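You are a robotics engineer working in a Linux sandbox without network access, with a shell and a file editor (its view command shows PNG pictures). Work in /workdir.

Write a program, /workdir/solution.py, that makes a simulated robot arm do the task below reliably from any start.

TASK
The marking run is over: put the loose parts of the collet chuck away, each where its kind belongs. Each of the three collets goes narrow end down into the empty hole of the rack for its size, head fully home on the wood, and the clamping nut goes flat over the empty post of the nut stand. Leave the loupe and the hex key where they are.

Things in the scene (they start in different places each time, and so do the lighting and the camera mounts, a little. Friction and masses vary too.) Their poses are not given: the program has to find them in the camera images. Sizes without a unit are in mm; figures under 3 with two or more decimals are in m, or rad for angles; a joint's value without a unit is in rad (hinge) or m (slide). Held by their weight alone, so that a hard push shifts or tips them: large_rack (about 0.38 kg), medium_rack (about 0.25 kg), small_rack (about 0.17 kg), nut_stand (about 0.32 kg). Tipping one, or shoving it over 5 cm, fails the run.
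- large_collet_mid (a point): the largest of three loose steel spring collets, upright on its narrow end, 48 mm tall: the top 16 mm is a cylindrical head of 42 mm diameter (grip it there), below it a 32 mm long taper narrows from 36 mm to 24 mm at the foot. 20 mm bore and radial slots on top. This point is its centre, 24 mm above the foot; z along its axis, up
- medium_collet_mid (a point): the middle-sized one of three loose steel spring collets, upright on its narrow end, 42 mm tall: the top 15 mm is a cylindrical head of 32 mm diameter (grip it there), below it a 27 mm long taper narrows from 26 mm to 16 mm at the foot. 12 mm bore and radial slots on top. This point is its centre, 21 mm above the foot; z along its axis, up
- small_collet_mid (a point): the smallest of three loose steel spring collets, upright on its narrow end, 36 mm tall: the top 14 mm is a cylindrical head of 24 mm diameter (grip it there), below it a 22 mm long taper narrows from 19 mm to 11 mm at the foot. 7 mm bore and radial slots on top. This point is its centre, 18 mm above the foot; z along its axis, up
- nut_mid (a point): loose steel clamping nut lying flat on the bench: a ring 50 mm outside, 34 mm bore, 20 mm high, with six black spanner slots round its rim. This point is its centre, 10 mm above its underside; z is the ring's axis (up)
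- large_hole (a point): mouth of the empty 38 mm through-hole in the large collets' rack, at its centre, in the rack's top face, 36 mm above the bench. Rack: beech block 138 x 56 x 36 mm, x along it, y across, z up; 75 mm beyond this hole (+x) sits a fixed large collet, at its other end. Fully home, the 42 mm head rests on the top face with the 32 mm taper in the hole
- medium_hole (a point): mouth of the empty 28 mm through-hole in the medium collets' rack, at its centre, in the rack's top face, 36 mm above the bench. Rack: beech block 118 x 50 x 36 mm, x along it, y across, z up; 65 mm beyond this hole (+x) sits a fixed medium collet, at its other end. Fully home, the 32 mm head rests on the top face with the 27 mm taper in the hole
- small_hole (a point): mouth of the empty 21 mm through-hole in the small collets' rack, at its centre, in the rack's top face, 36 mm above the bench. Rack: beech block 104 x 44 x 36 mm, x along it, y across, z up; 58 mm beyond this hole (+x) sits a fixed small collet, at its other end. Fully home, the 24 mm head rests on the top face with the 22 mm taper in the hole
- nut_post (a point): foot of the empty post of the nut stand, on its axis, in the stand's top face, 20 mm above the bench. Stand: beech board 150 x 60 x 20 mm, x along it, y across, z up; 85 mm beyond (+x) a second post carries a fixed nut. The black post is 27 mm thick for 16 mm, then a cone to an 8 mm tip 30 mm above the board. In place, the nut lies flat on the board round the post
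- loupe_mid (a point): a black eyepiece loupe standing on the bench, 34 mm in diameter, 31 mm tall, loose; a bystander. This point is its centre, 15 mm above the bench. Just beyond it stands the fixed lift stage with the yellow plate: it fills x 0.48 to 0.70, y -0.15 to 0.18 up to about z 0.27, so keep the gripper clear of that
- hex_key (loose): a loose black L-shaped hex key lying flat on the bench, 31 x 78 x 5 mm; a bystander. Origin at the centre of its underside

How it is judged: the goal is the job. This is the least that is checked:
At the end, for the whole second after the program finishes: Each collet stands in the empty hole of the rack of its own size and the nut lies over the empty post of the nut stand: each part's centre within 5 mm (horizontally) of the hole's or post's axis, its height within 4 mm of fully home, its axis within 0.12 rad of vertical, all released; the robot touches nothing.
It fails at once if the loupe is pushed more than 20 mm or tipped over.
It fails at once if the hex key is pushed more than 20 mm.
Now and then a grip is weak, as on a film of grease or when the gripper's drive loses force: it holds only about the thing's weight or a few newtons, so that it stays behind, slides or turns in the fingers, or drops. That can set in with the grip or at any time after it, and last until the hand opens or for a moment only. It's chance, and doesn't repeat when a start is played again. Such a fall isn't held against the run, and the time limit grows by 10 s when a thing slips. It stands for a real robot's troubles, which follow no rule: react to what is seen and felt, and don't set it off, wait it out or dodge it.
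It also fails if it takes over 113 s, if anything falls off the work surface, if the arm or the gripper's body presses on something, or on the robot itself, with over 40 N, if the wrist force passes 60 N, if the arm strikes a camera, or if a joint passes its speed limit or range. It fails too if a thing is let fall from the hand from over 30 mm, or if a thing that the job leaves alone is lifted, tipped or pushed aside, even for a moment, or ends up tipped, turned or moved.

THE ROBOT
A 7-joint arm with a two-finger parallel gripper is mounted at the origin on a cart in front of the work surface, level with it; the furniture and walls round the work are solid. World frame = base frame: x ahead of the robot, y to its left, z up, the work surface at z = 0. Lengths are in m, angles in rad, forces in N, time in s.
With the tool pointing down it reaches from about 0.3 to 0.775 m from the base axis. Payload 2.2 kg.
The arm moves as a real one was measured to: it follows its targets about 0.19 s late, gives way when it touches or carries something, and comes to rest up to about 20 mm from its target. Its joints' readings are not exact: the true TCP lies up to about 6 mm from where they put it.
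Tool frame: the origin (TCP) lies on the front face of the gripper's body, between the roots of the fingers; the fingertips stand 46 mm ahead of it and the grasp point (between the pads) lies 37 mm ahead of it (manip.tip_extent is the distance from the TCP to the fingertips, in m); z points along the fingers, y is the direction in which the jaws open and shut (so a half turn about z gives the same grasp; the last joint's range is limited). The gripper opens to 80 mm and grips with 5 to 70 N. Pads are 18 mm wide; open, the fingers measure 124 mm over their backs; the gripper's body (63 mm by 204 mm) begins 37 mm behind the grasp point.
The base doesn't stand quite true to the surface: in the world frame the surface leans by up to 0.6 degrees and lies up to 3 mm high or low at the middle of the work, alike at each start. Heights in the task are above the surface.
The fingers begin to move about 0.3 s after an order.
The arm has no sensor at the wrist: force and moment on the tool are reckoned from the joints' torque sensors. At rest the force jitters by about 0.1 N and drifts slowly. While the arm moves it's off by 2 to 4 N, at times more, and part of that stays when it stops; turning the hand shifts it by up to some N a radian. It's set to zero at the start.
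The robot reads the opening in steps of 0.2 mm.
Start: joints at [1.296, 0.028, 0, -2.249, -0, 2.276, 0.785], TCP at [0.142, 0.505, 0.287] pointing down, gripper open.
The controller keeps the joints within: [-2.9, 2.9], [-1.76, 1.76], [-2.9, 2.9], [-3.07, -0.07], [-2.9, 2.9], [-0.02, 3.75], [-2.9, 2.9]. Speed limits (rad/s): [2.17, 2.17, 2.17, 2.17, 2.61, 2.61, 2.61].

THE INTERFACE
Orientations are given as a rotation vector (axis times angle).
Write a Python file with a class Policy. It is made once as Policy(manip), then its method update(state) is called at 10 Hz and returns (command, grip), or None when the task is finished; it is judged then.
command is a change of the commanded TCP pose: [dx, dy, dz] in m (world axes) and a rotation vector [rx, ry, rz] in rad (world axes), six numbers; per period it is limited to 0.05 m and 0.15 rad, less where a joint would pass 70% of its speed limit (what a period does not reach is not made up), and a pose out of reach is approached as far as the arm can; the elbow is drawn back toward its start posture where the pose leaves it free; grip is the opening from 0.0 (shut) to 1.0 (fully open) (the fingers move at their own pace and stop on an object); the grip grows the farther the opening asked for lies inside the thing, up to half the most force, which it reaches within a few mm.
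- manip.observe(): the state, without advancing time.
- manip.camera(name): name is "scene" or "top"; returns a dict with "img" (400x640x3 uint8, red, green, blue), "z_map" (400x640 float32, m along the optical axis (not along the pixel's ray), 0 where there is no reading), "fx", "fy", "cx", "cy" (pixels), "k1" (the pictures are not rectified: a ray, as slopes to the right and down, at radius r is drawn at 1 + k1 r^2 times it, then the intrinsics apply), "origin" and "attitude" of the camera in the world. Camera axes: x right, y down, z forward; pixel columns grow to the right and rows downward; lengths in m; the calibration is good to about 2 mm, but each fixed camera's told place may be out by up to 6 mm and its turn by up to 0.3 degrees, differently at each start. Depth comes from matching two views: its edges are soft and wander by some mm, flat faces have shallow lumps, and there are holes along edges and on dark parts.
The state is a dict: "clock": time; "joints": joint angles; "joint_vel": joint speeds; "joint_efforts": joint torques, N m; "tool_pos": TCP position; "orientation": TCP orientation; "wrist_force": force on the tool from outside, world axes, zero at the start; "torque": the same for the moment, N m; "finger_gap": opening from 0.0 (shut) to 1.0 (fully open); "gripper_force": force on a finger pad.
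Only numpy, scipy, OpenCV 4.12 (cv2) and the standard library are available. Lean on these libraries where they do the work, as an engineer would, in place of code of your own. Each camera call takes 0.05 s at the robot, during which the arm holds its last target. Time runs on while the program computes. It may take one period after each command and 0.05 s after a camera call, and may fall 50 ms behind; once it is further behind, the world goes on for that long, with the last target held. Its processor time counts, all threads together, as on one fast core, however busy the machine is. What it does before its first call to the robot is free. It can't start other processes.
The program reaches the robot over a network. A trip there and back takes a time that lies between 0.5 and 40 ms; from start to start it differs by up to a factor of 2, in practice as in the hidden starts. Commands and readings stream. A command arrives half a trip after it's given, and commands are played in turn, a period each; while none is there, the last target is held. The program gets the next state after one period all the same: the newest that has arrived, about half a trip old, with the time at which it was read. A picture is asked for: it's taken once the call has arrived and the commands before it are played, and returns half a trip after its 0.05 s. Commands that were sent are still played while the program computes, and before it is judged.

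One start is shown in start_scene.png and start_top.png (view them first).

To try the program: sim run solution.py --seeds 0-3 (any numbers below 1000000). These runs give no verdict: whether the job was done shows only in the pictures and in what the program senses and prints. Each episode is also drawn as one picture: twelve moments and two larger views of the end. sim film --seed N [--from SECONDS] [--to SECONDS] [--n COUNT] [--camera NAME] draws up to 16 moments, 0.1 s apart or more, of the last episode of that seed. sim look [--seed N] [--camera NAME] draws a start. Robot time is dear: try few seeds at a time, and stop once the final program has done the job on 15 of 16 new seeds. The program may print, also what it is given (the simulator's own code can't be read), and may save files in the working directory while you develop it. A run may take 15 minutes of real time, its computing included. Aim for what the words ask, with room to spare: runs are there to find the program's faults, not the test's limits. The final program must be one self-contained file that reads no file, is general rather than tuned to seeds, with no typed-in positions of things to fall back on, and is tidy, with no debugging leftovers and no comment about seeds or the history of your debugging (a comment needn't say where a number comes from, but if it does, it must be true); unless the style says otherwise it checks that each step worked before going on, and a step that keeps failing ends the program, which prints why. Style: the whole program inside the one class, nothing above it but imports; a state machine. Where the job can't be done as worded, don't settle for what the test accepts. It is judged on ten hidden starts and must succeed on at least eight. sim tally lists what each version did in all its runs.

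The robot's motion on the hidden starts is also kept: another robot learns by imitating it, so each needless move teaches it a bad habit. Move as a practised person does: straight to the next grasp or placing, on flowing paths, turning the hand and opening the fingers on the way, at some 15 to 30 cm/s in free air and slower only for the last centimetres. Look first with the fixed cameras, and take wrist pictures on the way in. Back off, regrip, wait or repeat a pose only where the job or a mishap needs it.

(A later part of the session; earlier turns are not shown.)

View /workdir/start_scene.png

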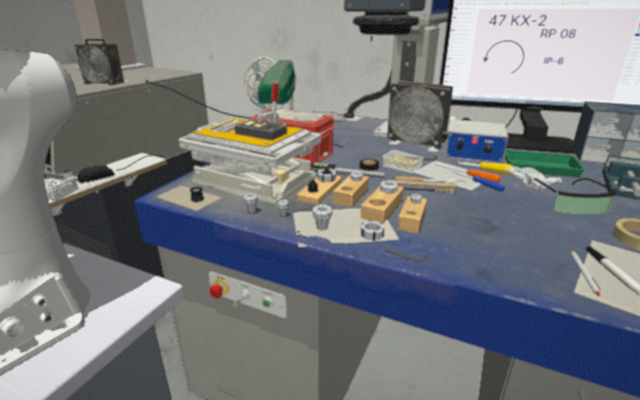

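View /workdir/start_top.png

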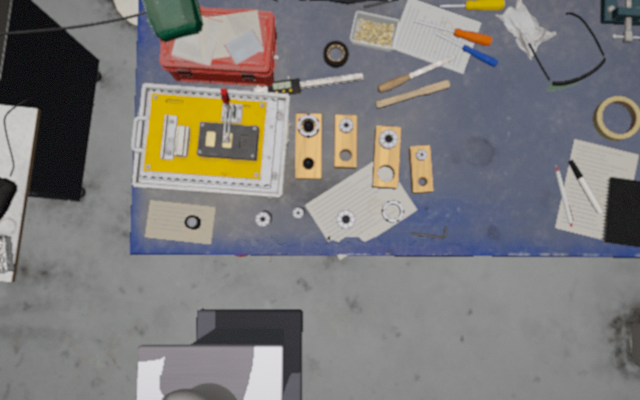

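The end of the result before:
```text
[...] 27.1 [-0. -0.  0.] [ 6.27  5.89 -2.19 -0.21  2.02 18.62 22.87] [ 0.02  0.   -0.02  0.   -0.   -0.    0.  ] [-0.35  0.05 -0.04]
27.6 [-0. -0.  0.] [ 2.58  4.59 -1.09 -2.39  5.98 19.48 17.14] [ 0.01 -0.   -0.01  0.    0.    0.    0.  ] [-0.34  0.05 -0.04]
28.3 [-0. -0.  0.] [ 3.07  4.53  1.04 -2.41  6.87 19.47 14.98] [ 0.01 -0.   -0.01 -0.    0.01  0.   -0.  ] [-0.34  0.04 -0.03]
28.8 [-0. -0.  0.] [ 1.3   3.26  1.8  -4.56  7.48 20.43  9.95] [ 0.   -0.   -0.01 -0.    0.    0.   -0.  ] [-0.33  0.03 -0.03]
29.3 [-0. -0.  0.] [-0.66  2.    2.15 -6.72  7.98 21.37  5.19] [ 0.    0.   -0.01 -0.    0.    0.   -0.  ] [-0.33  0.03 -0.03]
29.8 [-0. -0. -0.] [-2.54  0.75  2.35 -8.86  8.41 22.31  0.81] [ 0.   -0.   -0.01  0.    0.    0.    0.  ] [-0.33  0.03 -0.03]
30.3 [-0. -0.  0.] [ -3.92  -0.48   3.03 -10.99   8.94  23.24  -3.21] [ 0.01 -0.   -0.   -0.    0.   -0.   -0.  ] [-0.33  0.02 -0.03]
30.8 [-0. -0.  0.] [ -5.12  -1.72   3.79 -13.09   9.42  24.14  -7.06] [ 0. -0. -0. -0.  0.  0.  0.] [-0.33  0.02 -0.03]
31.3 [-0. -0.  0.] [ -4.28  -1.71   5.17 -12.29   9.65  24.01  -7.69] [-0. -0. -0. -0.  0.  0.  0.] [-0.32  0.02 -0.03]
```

```bash
cd /workdir; cat > per.py <<'E'
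import itertools
from types import SimpleNamespace

import cv2
import numpy as np
from scipy import ndimage, optimize
from scipy.spatial.transform import Rotation


class Per:
    KINDS = {
        "large collet": SimpleNamespace(radius=.021, bore=.010, height=.048, taper=.032, neck=.018, foot=.012,
                                        block=(.138, .056, .036), seat=.019, pitch=.075),
        "medium collet": SimpleNamespace(radius=.016, bore=.006, height=.042, taper=.027, neck=.013, foot=.008,
                                         block=(.118, .050, .036), seat=.014, pitch=.065),
        "small collet": SimpleNamespace(radius=.012, bore=.0035, height=.036, taper=.022, neck=.0095, foot=.0055,
                                        block=(.104, .044, .036), seat=.0105, pitch=.058),
        "nut": SimpleNamespace(radius=.025, bore=.017, height=.020, taper=0., neck=.025, foot=.025,
                               block=(.150, .060, .020), seat=.0135, pitch=.085),
    }
    @staticmethod
    def view(shots):
        v = SimpleNamespace(**shots[0])
        v.turn = Rotation.from_rotvec(v.attitude).as_matrix()
        v.img = np.mean([s["img"] for s in shots], axis=0, dtype=np.float32)
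        depths = np.array([s["z_map"] for s in shots])
        v.z_map = depths.sum(0) / np.maximum((depths > 0).sum(0), 1)
        return v
    @staticmethod
    def project(v, points):
        local = (points - v.origin) @ v.turn
        slope = local[..., :2] / local[..., 2:]
        return slope * (1 + v.k1 * (slope ** 2).sum(-1, keepdims=True)) * [v.fx, v.fy] + [v.cx, v.cy]
    def sample(self, v, image, points):
        pixel = self.project(v, points)
        return ndimage.map_coordinates(image, [pixel[..., 1], pixel[..., 0]], order=1, mode="nearest")
    def relief(self, v):
        rows, cols = v.z_map.shape
        pixels = np.mgrid[:cols, :rows].T.reshape(-1, 1, 2).astype(np.float32)
        matrix = np.array([[v.fx, 0, v.cx], [0, v.fy, v.cy], [0, 0, 1]])
        slopes = cv2.undistortPoints(pixels, matrix, np.array([v.k1, 0, 0, 0])).reshape(rows, cols, 2)
        v.rays = np.dstack([slopes, np.ones((rows, cols))]) @ v.turn.T
        cloud = v.origin + v.rays * v.z_map[..., None]
        x, y, z = np.moveaxis(cloud, -1, 0)
        v.work = (v.z_map > 0) & (x > .33) & (np.hypot(x, y) < .85) & (y < .25)
        flat = cloud[v.work & (abs(z) < .03)][::7]
        terms = np.c_[flat[:, :2], np.ones(len(flat))]
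        plane = np.array([0, 0, np.median(flat[:, 2])])
        for band in (.010, .006, .005):
            near = abs(flat[:, 2] - terms @ plane) < band
            plane = np.linalg.lstsq(terms[near], flat[near, 2], rcond=None)[0]
        v.plane=plane
        height = np.where(v.work, z - plane[0] * x - plane[1] * y - plane[2], 0).clip(-.01)
        weight = cv2.GaussianBlur(v.work.astype(float), (0, 0), 1)
        v.height = cv2.GaussianBlur(height, (0, 0), 1) / np.maximum(weight, .2)
    @staticmethod
    def hit(v, rays, z):
        return v.origin[:2] + rays[..., :2] * ((z - v.origin[2]) / rays[..., 2])[..., None]
    def find_disc(self, v, guess, radius, reach, arc=np.pi):
        toward = v.origin - guess
        angles = np.arctan2(toward[1], toward[0]) + arc * (np.arange(36) - 17.5) / 18
        spokes = np.c_[np.cos(angles), np.sin(angles), np.zeros(36)]
        grid = np.c_[np.mgrid[-1:1:13j, -1:1:13j].reshape(2, -1).T, np.zeros(169)]
        centre = np.array(guess)
        for span in (reach, reach / 4, reach / 16):
            trials = centre + span * grid
            outer, inner = (self.sample(v, v.img[..., 2], trials[:, None] + spokes * (radius + side * max(.002, span / 6)))
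                            for side in (1, -1))
            step = (outer - inner) / (outer + inner + 1).mean()
            score = (step / np.sqrt(abs(step) + .02)).mean(1)
            centre = trials[score.argmax()]
        return centre, score.max(), (step[score.argmax()]>0.02).mean()
    def fit_block(self, v, kind, guess):
        length, width, top = kind.block
        def local(xy, pose):
            c, s = np.cos(pose[2]), np.sin(pose[2])
            return (xy - pose[:2]) @ np.array([[c, -s], [s, c]])
        col, row = self.project(v, np.r_[guess[:2], top]).astype(int)
        window = np.s_[max(row - 45, 0):row + 45, max(col - 45, 0):col + 45]
        half = np.array([length, width]) / 2
        near = (abs(local(self.hit(v, v.rays[window], top / 2), guess)) < half + .009).all(-1)
        rays = v.rays[window][near]
        seen = v.img[window][near] @ [1, 0, -1.3]
        end = np.array([kind.pitch / 2, 0])
        soft = lambda d: .5 + .5 * np.tanh(d / .0026)
        levels = self.hit(v, rays, np.array([[top], [top / 2], [0], [top + kind.height - kind.taper],[top+.008]]))
        def misfit(pose):
            at = local(levels, pose)
            wood = soft(half - abs(at[:3])).prod(-1)
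            wood *= soft(np.linalg.norm((at[:3] if kind.taper else at[4]) + end, axis=-1) - kind.seat)
            bare = soft(np.linalg.norm(at[[0, 3]] - end, axis=-1).min(0) - kind.radius)
            terms = np.c_[wood[0] * bare, wood.max(0) * bare, bare, np.ones(len(bare))]
            return (terms @ np.linalg.lstsq(terms, seen, rcond=None)[0] - seen) / seen.std()
        fit = optimize.least_squares(misfit, guess, x_scale=[.001, .001, .02], max_nfev=12,ftol=1e-4)
        return fit.x, np.sqrt(np.mean(fit.fun ** 2))
    def blocks(self, v):
        red, green, blue = np.moveaxis(v.img, -1, 0)
        wood = (red > 1.4 * blue) & (red > green) & (red>70) & (v.height > .008) & (v.height < .07)
        wood &= red > .8*np.median(red[wood])
        labels, count = ndimage.label(wood,np.ones((3,3)))
        found = []
        for index in np.flatnonzero(np.bincount(labels.ravel())[1:] > 300) + 1:
            mask = labels == index
            centre, size, angle = cv2.minAreaRect((self.hit(v, v.rays[mask], .03)*1000).astype(np.float32))
            angle = np.radians(angle + 90 * (size[1] > size[0]))
            found.append([*np.array(centre)/1000, (angle + np.pi / 2) % np.pi - np.pi / 2, max(size)/1000, min(size)/1000, np.median(v.height[mask])])
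        found = np.array(found)
        cost = np.linalg.norm(np.array([k.block for k in self.KINDS.values()])[:, None] - found[:, 3:], axis=-1)
        out = {}
        for name, j,c in zip(self.KINDS, optimize.linear_sum_assignment(cost**2)[1],cost):
            out[name] = self.fit_block(v, self.KINDS[name], found[j, :3])
            print(name, found[j]*1e3, out[name][0]*1e3, round(out[name][1],3),np.sort(c)[:2]*1e3)
        return out
    def parts(self, v):
        labels, count = ndimage.label(ndimage.binary_fill_holes(ndimage.binary_closing(v.height > .007,iterations=2)))
        area=np.bincount(labels.ravel());out=[]
        for index in np.flatnonzero((area>50)&(area<900)):
            mask = labels == index
            top=np.percentile(v.height[mask],90)
            xy=self.hit(v,v.rays[mask],top).mean(0)
            r=[self.find_disc(v,np.r_[xy,k.height],k.bore,.008) for k in self.KINDS.values()]
            print(xy*1e3,'dia %.0f top %.0f'%(2e3*np.sqrt(area[index]/np.pi)*np.median(v.z_map[mask])/v.fx,top*1e3),[('%.2f %.2f'%x[1:],(x[0][:2]-xy)*1e3) for x in r])
if __name__=='__main__':
    import pickle,time
    np.set_printoptions(precision=1,suppress=True,linewidth=200)
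    p=Per()
    for s in range(6):
        d=pickle.load(open(f'data/s{s}.pkl','rb'));t=time.process_time()
        v=p.view(d['top'][:3]);p.relief(v);t1=time.process_time();print(s,v.plane*1e3);p.blocks(v);t2=time.process_time();p.parts(v);print(t1-t,t2-t1,time.process_time()-t2)
E
OMP_NUM_THREADS=1 python3 per.py
cat > t3.py <<'E'
from per import *
import pickle
np.set_printoptions(precision=2,suppress=True,linewidth=200)
p=Per()
for f in('359761','359508'):
    log,pics=pickle.load(open(f'data/e1_{f}.pkl','rb'))
    for q in pics[2:]:
        v=p.view([q['top']]);st=q['st'];g=st['tool_pos']-.244*Rotation.from_rotvec(st['orientation']).as_matrix()[:,2]
        print(q['c'],*[((r[0]-g)[:2]*1e3,round(r[1],2).item()) for r in [p.find_disc(v,g,.0335,.02,a) for a in(np.pi,2.1,1.7)]])
    C=np.array([c for c,s in log])[:,:3];X=np.array([s['tool_pos'] for c,s in log]);T=np.array([s['clock'] for c,s in log])
    tt=np.c_[T,T+.1-1e-4].ravel();cc=np.stack([np.r_[C[:1],C[:-1]],C],1).reshape(-1,3)
    V=np.gradient(X,axis=0)*10
    for ax in range(3):
      A=np.array([np.interp(T-d,tt,cc[:,ax])-C[:,ax] for d in(0,.1,.2,.3,.4,.5)]+[np.tanh(V[:,ax]/.01)*1e-3,1e-3+0*T]).T
      w=np.linalg.lstsq(A[52:],(X-C)[52:,ax],rcond=1e-3)[0];print(w,(A@w-(X-C)[:,ax])[52:].std()*1e3)
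      for d in(.16,.19,.22,.25):
        y=(X[:,ax]-np.mean([np.interp(T-d+k,tt,cc[:,ax]) for k in(-.08,0,.08)],0))[52:];w=np.linalg.lstsq(A[52:,6:],y,rcond=None)[0];print('   ',d,w,(A[52:,6:]@w-y).std()*1e3)
E
python3 t3.py
```

```text
0 [-1.3  5.5  8. ]
large collet [ 609.  -298.5  -97.2  139.4   57.1   29.6] [ 608.7 -298.9  -96.8] 0.21 [ 6.6 20. ]
medium collet [ 607.3 -221.    39.2  118.    51.1   28.1] [ 607.1 -221.6   46.5] 0.225 [ 8.  15.3]
small collet [ 565.3 -478.6 -102.3  104.5   45.    30.9] [ 565.1 -478.5  -96.6] 0.144 [ 5.3 17.6]
nut [ 575.2 -380.6  -55.5  148.1   59.3   19.1] [ 577.5 -383.2  -69.3] 0.338 [ 2.2 14.6]
[ 798.7 -274.2] dia 34 top 15 [('0.28 0.72', array([-10.5,  10.5])), ('0.48 0.86', array([-10.4,  10.5])), ('0.28 0.81', array([-10.1,  -9.2])), ('0.17 0.61', array([-1.8, -8.3]))]
[ 743.6 -394.4] dia 29 top 17 [('0.09 0.39', array([-10.5, -10.5])), ('0.12 0.56', array([  5.2, -10.5])), ('0.15 0.69', array([ 5.1, -5.2])), ('0.14 0.64', array([-5.1,  4.3]))]
[ 709.1 -409.1] dia 46 top 17 [('0.09 0.53', array([-10.5, -10.5])), ('0.20 0.86', array([-10.5,  -7.3])), ('0.11 0.42', array([5.1, 0.9])), ('0.04 0.31', array([-0.2,  0.8]))]
[ 454.8 -287.1] dia 54 top 40 [('0.50 1.00', array([-0.3, -1.1])), ('0.56 1.00', array([ 0.5, -1.3])), ('0.40 0.67', array([4.8, 2. ])), ('0.13 0.53', array([-6.8,  0.9]))]
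[ 446.8 -201.5] dia 55 top 12 [('0.23 0.53', array([ 3.7, -3.7])), ('0.22 0.61', array([ 9.7, -2.8])), ('0.26 0.75', array([10.4, -5.5])), ('0.42 1.00', array([-1.3,  0.7]))]
[ 447.4 -398.8] dia 29 top 28 [('0.11 0.50', array([-3.3,  9.3])), ('0.23 1.00', array([0.2, 2.3])), ('0.42 1.00', array([0.8, 1.2])), ('0.06 0.11', array([ 0. , -1.9]))]
[438.9  50.8] dia 41 top 24 [('0.14 0.56', array([5.1, 2.8])), ('0.33 0.92', array([8.5, 6.7])), ('0.45 0.97', array([-6.7,  9.3])), ('0.57 1.00', array([ 0.6, -0.7]))]
[ 427.9 -111.9] dia 45 top 37 [('0.10 0.47', array([1.2, 0.3])), ('0.50 1.00', array([1.7, 0.8])), ('0.63 1.00', array([2. , 1.4])), ('0.17 0.72', array([ 0.6, -9.3]))]
0.06834890399999999 0.05938933700000004 0.11239478699999994
1 [-5.9  8.6 -1.7]
large collet [ 594.7 -205.7   90.1  138.9   57.1   28.7] [ 593.6 -205.1   84.8] 0.2 [ 7.5 19.6]
medium collet [ 570.4 -386.8  -27.   117.8   49.3   29.1] [ 570.  -386.2  -14.1] 0.177 [ 7.  17.5]
small collet [ 581.1 -297.5  -19.4  104.1   44.8   26.7] [ 580.8 -296.4    3.1] 0.183 [ 9.3 16.3]
nut [ 543.1 -458.3  -13.3  146.7   59.    18.7] [ 544.6 -460.6   -9.8] 0.326 [ 3.6 14.4]
[ 791.6 -260.6] dia 41 top 15 [('0.40 0.92', array([-10.5,  10.5])), ('0.44 0.86', array([-10.5,   8.8])), ('0.41 0.92', array([-10.5,  10. ])), ('0.20 0.75', array([-5.,  1.]))]
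[ 745.4 -233.3] dia 26 top 9 [('0.13 0.39', array([2.7, 1. ])), ('0.16 0.44', array([ 2.8, -3.4])), ('0.16 0.44', array([ 3.3, -1.1])), ('0.05 0.25', array([10.5, 10.5]))]
[ 732.6 -390.7] dia 32 top 15 [('0.10 0.39', array([-10.5,  -5.5])), ('0.21 0.92', array([-10.5,  -6.8])), ('0.28 1.00', array([-8.5, -7.8])), ('0.14 0.56', array([-6.2, 10. ]))]
[ 703.8 -405.6] dia 41 top 14 [('0.02 0.14', array([ 6.6, -8.9])), ('0.09 0.39', array([ 5.3, -5.3])), ('0.12 0.64', array([ 6.5, -9.8])), ('0.04 0.25', array([-3. ,  6.1]))]
[ 435.7 -393.3] dia 54 top 44 [('0.51 1.00', array([ 1.1, -3.7])), ('0.57 1.00', array([ 1.6, -4.5])), ('0.42 0.75', array([ 7.1, -3.2])), ('0.20 0.75', array([-0.4,  1.5]))]
[ 430.4 -185.9] dia 53 top 12 [('0.22 0.50', array([ 7.7, -5.6])), ('0.29 0.97', array([10.5, -9.8])), ('0.17 0.53', array([-7.7,  8.6])), ('0.40 1.00', array([ 2.3, -0.3]))]
[ 434.  -297.8] dia 32 top 27 [('0.13 0.47', array([4.4, 5.3])), ('0.23 1.00', array([ 0.2, -0.3])), ('0.44 1.00', array([ 0.1, -0.3])), ('0.07 0.31', array([ 1.7, -4.5]))]
[438.9  15.1] dia 38 top 25 [('0.14 0.56', array([2.7, 4.2])), ('0.32 0.92', array([-4.3,  8.1])), ('0.45 0.97', array([-5.7,  8.1])), ('0.56 1.00', array([ 2.2, -1.6]))]
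[ 421.4 -107.2] dia 43 top 37 [('0.08 0.39', array([-1. , -2.2])), ('0.50 1.00', array([-0.8, -1.8])), ('0.64 1.00', array([ 0. , -1.6])), ('0.11 0.61', array([-9.5,  5.5]))]
0.04339969300000002 0.05260952099999994 0.11579960600000005
2 [-1.7  6.7 10. ]
large collet [ 602.8 -299.1  -83.6  139.2   57.4   29.3] [ 602.2 -299.6  -80.3] 0.249 [ 6.9 20. ]
medium collet [ 569.1 -385.3  -97.1  119.5   51.6   29.7] [ 568.8 -385.8  -90.7] 0.211 [ 6.6 14.8]
small collet [ 557.5 -469.1  -83.2  105.2   45.5   30. ] [ 557.2 -470.3  -62.2] 0.219 [ 6.3 18.4]
nut [ 591.4 -218.7   28.3  149.2   60.1   18.1] [ 593.5 -219.5   27.7] 0.329 [ 2.  14.5]
[ 763.9 -277.4] dia 47 top 439 [('0.08 0.36', array([-3.8,  6.7])), ('0.13 0.44', array([ -0.2, -10.5])), ('0.13 0.44', array([ 1.4, -9.8])), ('0.02 0.28', array([-4.9, -2.6]))]
[ 801.1 -266.9] dia 30 top 14 [('0.30 0.83', array([-10.5,   9.5])), ('0.49 0.89', array([-8.5,  9.4])), ('0.43 0.89', array([-9. ,  8.2])), ('0.14 0.47', array([5.1, 4.3]))]
[ 743.8 -388. ] dia 29 top 16 [('0.03 0.33', array([ 1.8, -9.1])), ('0.11 0.61', array([ 3.8, -2.7])), ('0.17 0.86', array([ 4.4, -3. ])), ('0.18 0.67', array([-3.4,  0.3]))]
[ 710.9 -409.4] dia 52 top 19 [('0.14 0.61', array([-10.5,  -8.2])), ('0.27 0.89', array([-10.5, -10.5])), ('0.10 0.39', array([6.3, 0.7])), ('0.07 0.33', array([-2.9,  3.9]))]
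[ 441.3 -294.5] dia 54 top 44 [('0.51 1.00', array([-0.1,  0.6])), ('0.58 1.00', array([0.6, 1.2])), ('0.46 1.00', array([1.4, 5.8])), ('0.16 0.64', array([-4.8, -6.5]))]
[ 457.1 -195.1] dia 30 top 26 [('0.09 0.53', array([ -5.2, -10.5])), ('0.23 1.00', array([-4.2, -1.2])), ('0.42 1.00', array([-3.8, -1.3])), ('0.08 0.50', array([-10.5,  -9.2]))]
[ 437.9 -386.8] dia 41 top 34 [('0.14 0.61', array([-2.7, -4.1])), ('0.50 1.00', array([-0.2,  2.3])), ('0.65 1.00', array([0.3, 1.8])), ('0.06 0.42', array([ 1.1, -0.1]))]
[ 433.7 -114.2] dia 53 top 12 [('0.26 0.72', array([-6.7,  5.2])), ('0.38 0.94', array([-7.7,  7.3])), ('0.38 0.92', array([ 9.6, -1.2])), ('0.43 1.00', array([-2.7, -1.3]))]
[431.  29.] dia 48 top 25 [('0.20 0.72', array([ -3. , -10.5])), ('0.45 0.94', array([-6.9, -6.1])), ('0.57 0.94', array([-7.4, -2.5])), ('0.57 1.00', array([7.2, 3.9]))]
0.04142153400000004 0.05591429800000003 0.11807681399999992
3 [-5.4  0.7  9.4]
large collet [ 576.8 -308.2  -14.6  138.2   57.1   31.7] [ 577.3 -308.9   15.3] 0.187 [ 4.5 20.2]
medium collet [ 583.1 -398.4  -67.7  119.1   51.    30.9] [ 582.8 -398.3  -60. ] 0.172 [ 5.4 16.7]
small collet [ 552.5 -477.1    6.5  103.9   44.6   28.9] [ 552.9 -477.2    8.8] 0.146 [ 7.1 17.4]
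nut [ 579.2 -226.1   88.3  148.8   60.2   18.9] [ 581.5 -226.    91.9] 0.387 [ 1.6 16.9]
[ 754.8 -285.7] dia 54 top 453 [('0.10 0.44', array([ 2.7, -2.7])), ('0.15 0.44', array([ 5.2, -7.8])), ('0.15 0.44', array([ 5.5, -5.6])), ('-0.01 0.22', array([ 0.2, -4.4]))]
[ 798.3 -276.9] dia 33 top 15 [('0.22 0.64', array([-10.5,  10.5])), ('0.05 0.06', array([3.8, 1. ])), ('0.42 0.92', array([-10.5,  10.5])), ('0.17 0.53', array([-3.3, -0.2]))]
[ 760.2 -267.7] dia 23 top 9 [('0.13 0.36', array([-2.2,  5.1])), ('0.16 0.44', array([-4.6,  4.8])), ('0.15 0.47', array([-4. ,  6.5])), ('0.05 0.36', array([ 6.3, 10.5]))]
[ 714.2 -414.2] dia 61 top 20 [('0.06 0.22', array([10. ,  9.6])), ('0.07 0.42', array([-2.1, -1.7])), ('0.11 0.42', array([-0.8, -4.2])), ('0.03 0.14', array([-9.5,  3.3]))]
[ 434.1 -297.5] dia 54 top 11 [('0.09 0.39', array([ 9. , -2.5])), ('0.07 0.42', array([-9.1,  7.6])), ('0.05 0.00', array([ 4.3, -4.8])), ('0.20 1.00', array([ 2.6, -1.5]))]
[ 437.8 -410. ] dia 34 top 29 [('0.11 0.69', array([-4.1,  7.3])), ('0.20 1.00', array([-0.4,  0.2])), ('0.40 1.00', array([-0.2, -0.6])), ('0.03 0.22', array([ 4.3, -1.3]))]
[ 434.5 -214.6] dia 40 top 38 [('0.06 0.28', array([-3.1,  0. ])), ('0.44 1.00', array([-2.6,  0.1])), ('0.46 1.00', array([-2.1, -0.4])), ('0.09 0.39', array([9.3, 8.3]))]
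[ 426.1 -121. ] dia 48 top 39 [('0.46 1.00', array([3.2, 1.3])), ('0.32 0.75', array([7. , 2.5])), ('0.28 0.64', array([-1.3, -1.9])), ('0.08 0.67', array([ 5.6, -7.1]))]
[430.   37.1] dia 39 top 23 [('0.15 0.53', array([1.1, 4.3])), ('0.32 0.92', array([5.7, 8.7])), ('0.46 1.00', array([8.3, 8.5])), ('0.58 1.00', array([-0.1, -0.2]))]
0.037275255000000174 0.045915812999999916 0.12522671100000005
4 [-5.4  4.9 -7.3]
large collet [ 609.5 -217.1  -89.6  137.3   56.3   29.8] [ 609.  -217.1  -91.1] 0.24 [ 6.2 20.1]
medium collet [ 580.4 -385.4  -46.7  116.    49.2   30.4] [ 580.7 -386.2  -63.8] 0.232 [ 6.  16.8]
small collet [ 544.9 -466.6   -5.3  103.5   44.    30. ] [ 544.6 -466.9   -3.9] 0.189 [ 6.  14.2]
nut [ 586.6 -301.7  -35.7  145.3   56.3   17.3] [ 590.3 -302.9  -37.5] 0.42 [ 6.6 16.4]
[ 791.6 -275.2] dia 33 top 11 [('-0.06 0.00', array([0.5, 0.5])), ('0.02 0.00', array([3.3, 3.9])), ('0.05 0.00', array([4.3, 4.8])), ('0.16 0.47', array([-5.2, -0.6]))]
[ 752.7 -303.7] dia 27 top 10 [('0.12 0.39', array([2.7, 1.9])), ('0.15 0.42', array([ 3.1, -5.8])), ('0.15 0.44', array([ 3.6, -6.6])), ('0.00 0.22', array([ -1.8, -10.5]))]
[ 732.2 -392.9] dia 34 top 18 [('0.05 0.19', array([ 6.8, -7.6])), ('0.15 0.81', array([0. , 5.2])), ('0.20 0.86', array([0.1, 7. ])), ('0.18 0.67', array([-5.6,  6.7]))]
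[ 746.1 -255.2] dia 24 top 9 [('0.12 0.39', array([ 2.6, -1.1])), ('0.15 0.42', array([ 1.9, -2.7])), ('0.15 0.44', array([ 2.2, -0.3])), ('0.05 0.25', array([10.5,  9.4]))]
[ 698.5 -410.3] dia 52 top 20 [('0.07 0.42', array([-10.5,  -6.7])), ('0.20 0.89', array([-10.1, -10.5])), ('0.26 0.86', array([-10.5,  -6.5])), ('0.03 0.25', array([-3.7,  8.9]))]
[ 436.2 -391.2] dia 42 top 40 [('0.08 0.44', array([-7.3, -3.2])), ('0.48 1.00', array([-2.,  2.])), ('0.62 1.00', array([-1.8,  1.2])), ('0.05 0.17', array([ 7.3, 10.5]))]
[ 433.6 -211.5] dia 54 top 41 [('0.50 1.00', array([ 3. , -0.6])), ('0.54 1.00', array([ 2.8, -0.9])), ('0.40 0.78', array([ 8.6, -2.3])), ('0.15 0.64', array([-6.7, -2.1]))]
[439.  26.] dia 44 top 27 [('0.21 0.58', array([ -6.2, -10.5])), ('0.48 0.97', array([-9.7, -8.7])), ('0.58 1.00', array([-9.3, -8.9])), ('0.57 1.00', array([2.2, 4.2]))]
[ 430.6 -287.6] dia 28 top 27 [('0.05 0.22', array([-7.3, -0.6])), ('0.21 1.00', array([0.5, 1. ])), ('0.43 1.00', array([0.4, 0.9])), ('0.05 0.14', array([ 2.2, -0.7]))]
[428.8 -98.9] dia 27 top 11 [('0.18 0.47', array([-5.8, -3.6])), ('0.19 0.61', array([-2.6,  0.9])), ('0.28 0.94', array([ 1.3, -0.5])), ('0.38 1.00', array([-9.6, -7. ]))]
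0.03719219500000004 0.05746020799999996 0.14811496300000004
5 [-3.3  3.3 -1.4]
large collet [ 574.  -304.8  -94.2  117.9   49.9   28.4] [ 579.8 -304.5 -117.9] 0.765 [ 7.2 22.3]
medium collet [ 531.9 -381.    54.6  110.3   58.5   17.5] [ 543.6 -380.9  110.9] 0.694 [ 7.6 17.7]
small collet [ 608.9 -215.2  -54.5  103.2   44.8   27.6] [ 608.3 -214.5  -64.2] 0.209 [ 8.4 16.9]
nut [ 549.9 -466.6  -37.4  136.9   52.7   29.7] [ 553.1 -466.8  -58.2] 0.517 [17.9 34.7]
[ 794.2 -267.7] dia 37 top 14 [('0.37 0.86', array([-8.8, 10.5])), ('0.52 0.94', array([-8.2, 10.2])), ('0.48 0.92', array([-10.5,   8.5])), ('0.16 0.50', array([-2.8, -7.7]))]
[ 738.4 -391.3] dia 33 top 17 [('0.05 0.42', array([-1.3, -7.2])), ('0.18 0.94', array([-1.7,  2.5])), ('0.21 0.86', array([ 1.4, -0.8])), ('0.16 0.58', array([-6.2,  3.3]))]
[ 746.6 -255.5] dia 24 top 9 [('0.13 0.36', array([6.3, 4.4])), ('0.15 0.42', array([ 5.5, -0.4])), ('0.15 0.44', array([6.2, 1.2])), ('-0.03 0.11', array([ 1.9, -2.2]))]
[ 704.7 -413.5] dia 50 top 17 [('0.06 0.33', array([-10.5, -10.2])), ('0.20 0.94', array([-10.5,  -8.3])), ('0.27 0.92', array([-10.5,  -6.7])), ('0.03 0.17', array([-3.2,  6.7]))]
[ 445.9 -215.1] dia 51 top 13 [('0.29 0.89', array([-2.2,  7. ])), ('0.28 0.75', array([5.6, 8.9])), ('0.31 0.83', array([9.1, 8.8])), ('0.34 1.00', array([ 1.3, -0.7]))]
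[ 441.3 -404.6] dia 36 top 33 [('0.08 0.61', array([0.8, 8. ])), ('0.47 1.00', array([ 2.6, -1.9])), ('0.59 1.00', array([ 3. , -2.7])), ('0.06 0.31', array([-1.4,  6. ]))]
[ 427.9 -292.8] dia 53 top 42 [('0.49 1.00', array([0.5, 2.3])), ('0.45 1.00', array([1.3, 0.8])), ('0.38 0.89', array([-1.7, -3.5])), ('0.11 0.56', array([-6.4,  4.7]))]
[431.   45.5] dia 42 top 25 [('0.15 0.56', array([3.4, 2.5])), ('0.35 0.94', array([1.7, 8.7])), ('0.43 0.92', array([4.4, 9.7])), ('0.57 1.00', array([-0.1, -0.9]))]
[ 429.2 -118.2] dia 30 top 28 [('0.06 0.58', array([-0.6,  4.8])), ('0.22 1.00', array([-0.9, -2.8])), ('0.43 1.00', array([-0.7, -2.3])), ('0.07 0.28', array([ 0.7, -1.9]))]
0.04175855400000006 0.09852700199999997 0.12395579200000006
[ 0.41 -0.3   0.14  0.  ] (array([1.25, 0.  ]), 0.5099999904632568) (array([ 1.46, -0.63]), 0.5299999713897705) (array([ 1.67, -0.83]), 0.5400000214576721)
[ 0.41 -0.3   0.14 -0.8 ] (array([ 1.46, -0.21]), 0.5099999904632568) (array([ 1.46, -0.63]), 0.5299999713897705) (array([ 1.67, -0.83]), 0.5299999713897705)
[ 0.41 -0.3   0.14 -1.57] (array([ 1.46, -0.21]), 0.5099999904632568) (array([ 1.46, -0.63]), 0.5299999713897705) (array([ 1.67, -0.83]), 0.5400000214576721)
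[ 0.54 -0.3   0.14 -1.57] (array([ 1.67, -0.83]), 0.49000000953674316) (array([ 2.5 , -1.25]), 0.5199999809265137) (array([ 2.5 , -1.46]), 0.5299999713897705)
[ 0.54 -0.45  0.14 -1.57] (array([ 0.83, -0.42]), 0.4300000071525574) (array([ 1.87, -1.88]), 0.5) (array([ 2.08, -2.29]), 0.5400000214576721)
[ 0.54 -0.45  0.14  0.  ] (array([ 1.04, -1.04]), 0.44999998807907104) (array([ 1.87, -2.29]), 0.5199999809265137) (array([ 2.29, -2.29]), 0.5299999713897705)
[ 0.41 -0.42  0.14  0.  ] (array([ 0.83, -0.63]), 0.5) (array([ 1.25, -1.46]), 0.5299999713897705) (array([ 1.25, -1.46]), 0.5400000214576721)
[ 0.41 -0.12  0.14  0.  ] (array([ 2.71, -0.83]), 0.5199999809265137) (array([ 2.92, -0.42]), 0.5400000214576721) (array([ 2.92, -0.42]), 0.5400000214576721)
[ 0.41 -0.12  0.11  0.  ] (array([ 2.5 , -0.63]), 0.5199999809265137) (array([ 2.92, -0.42]), 0.5400000214576721) (array([ 2.92, -0.42]), 0.5400000214576721)
[-0.5   0.28  0.47  0.94 -0.99  0.59 -1.02 -0.4 ] 3.2633999804886065
    0.16 [-8.31 -0.54] 4.67053155304266
    0.19 [-6.47 -0.51] 4.107984786642661
    0.22 [-4.63 -0.47] 3.6523151775779366
    0.25 [-2.78 -0.43] 3.372821154018604
[ 0.84 -0.39  0.15  0.92 -0.08 -0.07 -3.22  0.48] 2.5201801334768144
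    0.16 [-10.5    0.21] 4.11600117515393
    0.19 [-7.61  0.31] 3.2143416445723907
    0.22 [-4.7   0.42] 2.6575377774215863
    0.25 [-1.78  0.53] 2.6814443054937835
[-4.55  3.6  -2.03  4.41 -4.64  2.23 -0.5  -3.36] 3.397040896066702
    0.16 [-2.04 -3.21] 3.5964464490309647
    0.19 [-1.82 -3.24] 3.55209503343555
    0.22 [-1.58 -3.27] 3.5123783314150017
    0.25 [-1.33 -3.29] 3.4795874316138797
[ 0.41 -0.3   0.14  0.  ] (array([-6.04,  5.62]), 0.5099999904632568) (array([-5.83,  5.21]), 0.5299999713897705) (array([-5.62,  5.  ]), 0.5299999713897705)
[ 0.41 -0.3   0.14 -0.8 ] (array([-6.04,  5.62]), 0.5099999904632568) (array([-5.83,  5.  ]), 0.5299999713897705) (array([-5.83,  4.79]), 0.5299999713897705)
[ 0.41 -0.3   0.14 -1.57] (array([-5.83,  5.42]), 0.5099999904632568) (array([-5.62,  5.  ]), 0.5199999809265137) (array([-5.62,  4.79]), 0.5299999713897705)
[ 0.54 -0.3   0.14 -1.57] (array([-6.04,  5.21]), 0.47999998927116394) (array([-5.21,  4.79]), 0.5099999904632568) (array([-5.  ,  4.58]), 0.5299999713897705)
[ 0.54 -0.45  0.14 -1.57] (array([-6.67,  6.46]), 0.4099999964237213) (array([-5.42,  5.  ]), 0.5) (array([-5.21,  4.58]), 0.5400000214576721)
[ 0.54 -0.45  0.14  0.  ] (array([-6.46,  6.04]), 0.41999998688697815) (array([-5.21,  4.38]), 0.5199999809265137) (array([-4.79,  4.17]), 0.5400000214576721)
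[ 0.41 -0.42  0.14  0.  ] (array([-6.25,  5.83]), 0.47999998927116394) (array([-5.83,  4.79]), 0.5199999809265137) (array([-5.42,  4.58]), 0.5400000214576721)
[ 0.41 -0.12  0.14  0.  ] (array([-5.21,  4.38]), 0.5199999809265137) (array([-4.79,  4.79]), 0.550000011920929) (array([-4.79,  4.79]), 0.550000011920929)
[ 0.41 -0.12  0.11  0.  ] (array([-5.21,  4.58]), 0.5199999809265137) (array([-4.79,  4.79]), 0.550000011920929) (array([-4.79,  4.79]), 0.550000011920929)
[-0.5   0.28  0.47  0.94 -0.99  0.59 -1.01 -0.4 ] 3.2632587994666564
    0.16 [-8.31 -0.55] 4.67053144336067
    0.19 [-6.47 -0.51] 4.107995475193997
    0.22 [-4.63 -0.47] 3.6522920735245603
    0.25 [-2.78 -0.44] 3.372724835033738
[ 0.86 -0.42  0.17  0.92 -0.09 -0.07 -3.22  0.48] 2.5201928974066465
    0.16 [-10.5    0.21] 4.114775254350051
    0.19 [-7.61  0.31] 3.213545908616753
    0.22 [-4.7   0.42] 2.6573231601271226
    0.25 [-1.78  0.53] 2.6815650937937288
[-4.55  3.6  -2.03  4.41 -4.64  2.22 -0.5  -3.35] 3.3968028372960366
    0.16 [-2.04 -3.21] 3.5962596336243804
    0.19 [-1.82 -3.24] 3.551881763043136
    0.22 [-1.58 -3.26] 3.512140055656537
    0.25 [-1.33 -3.29] 3.479326738625318
```

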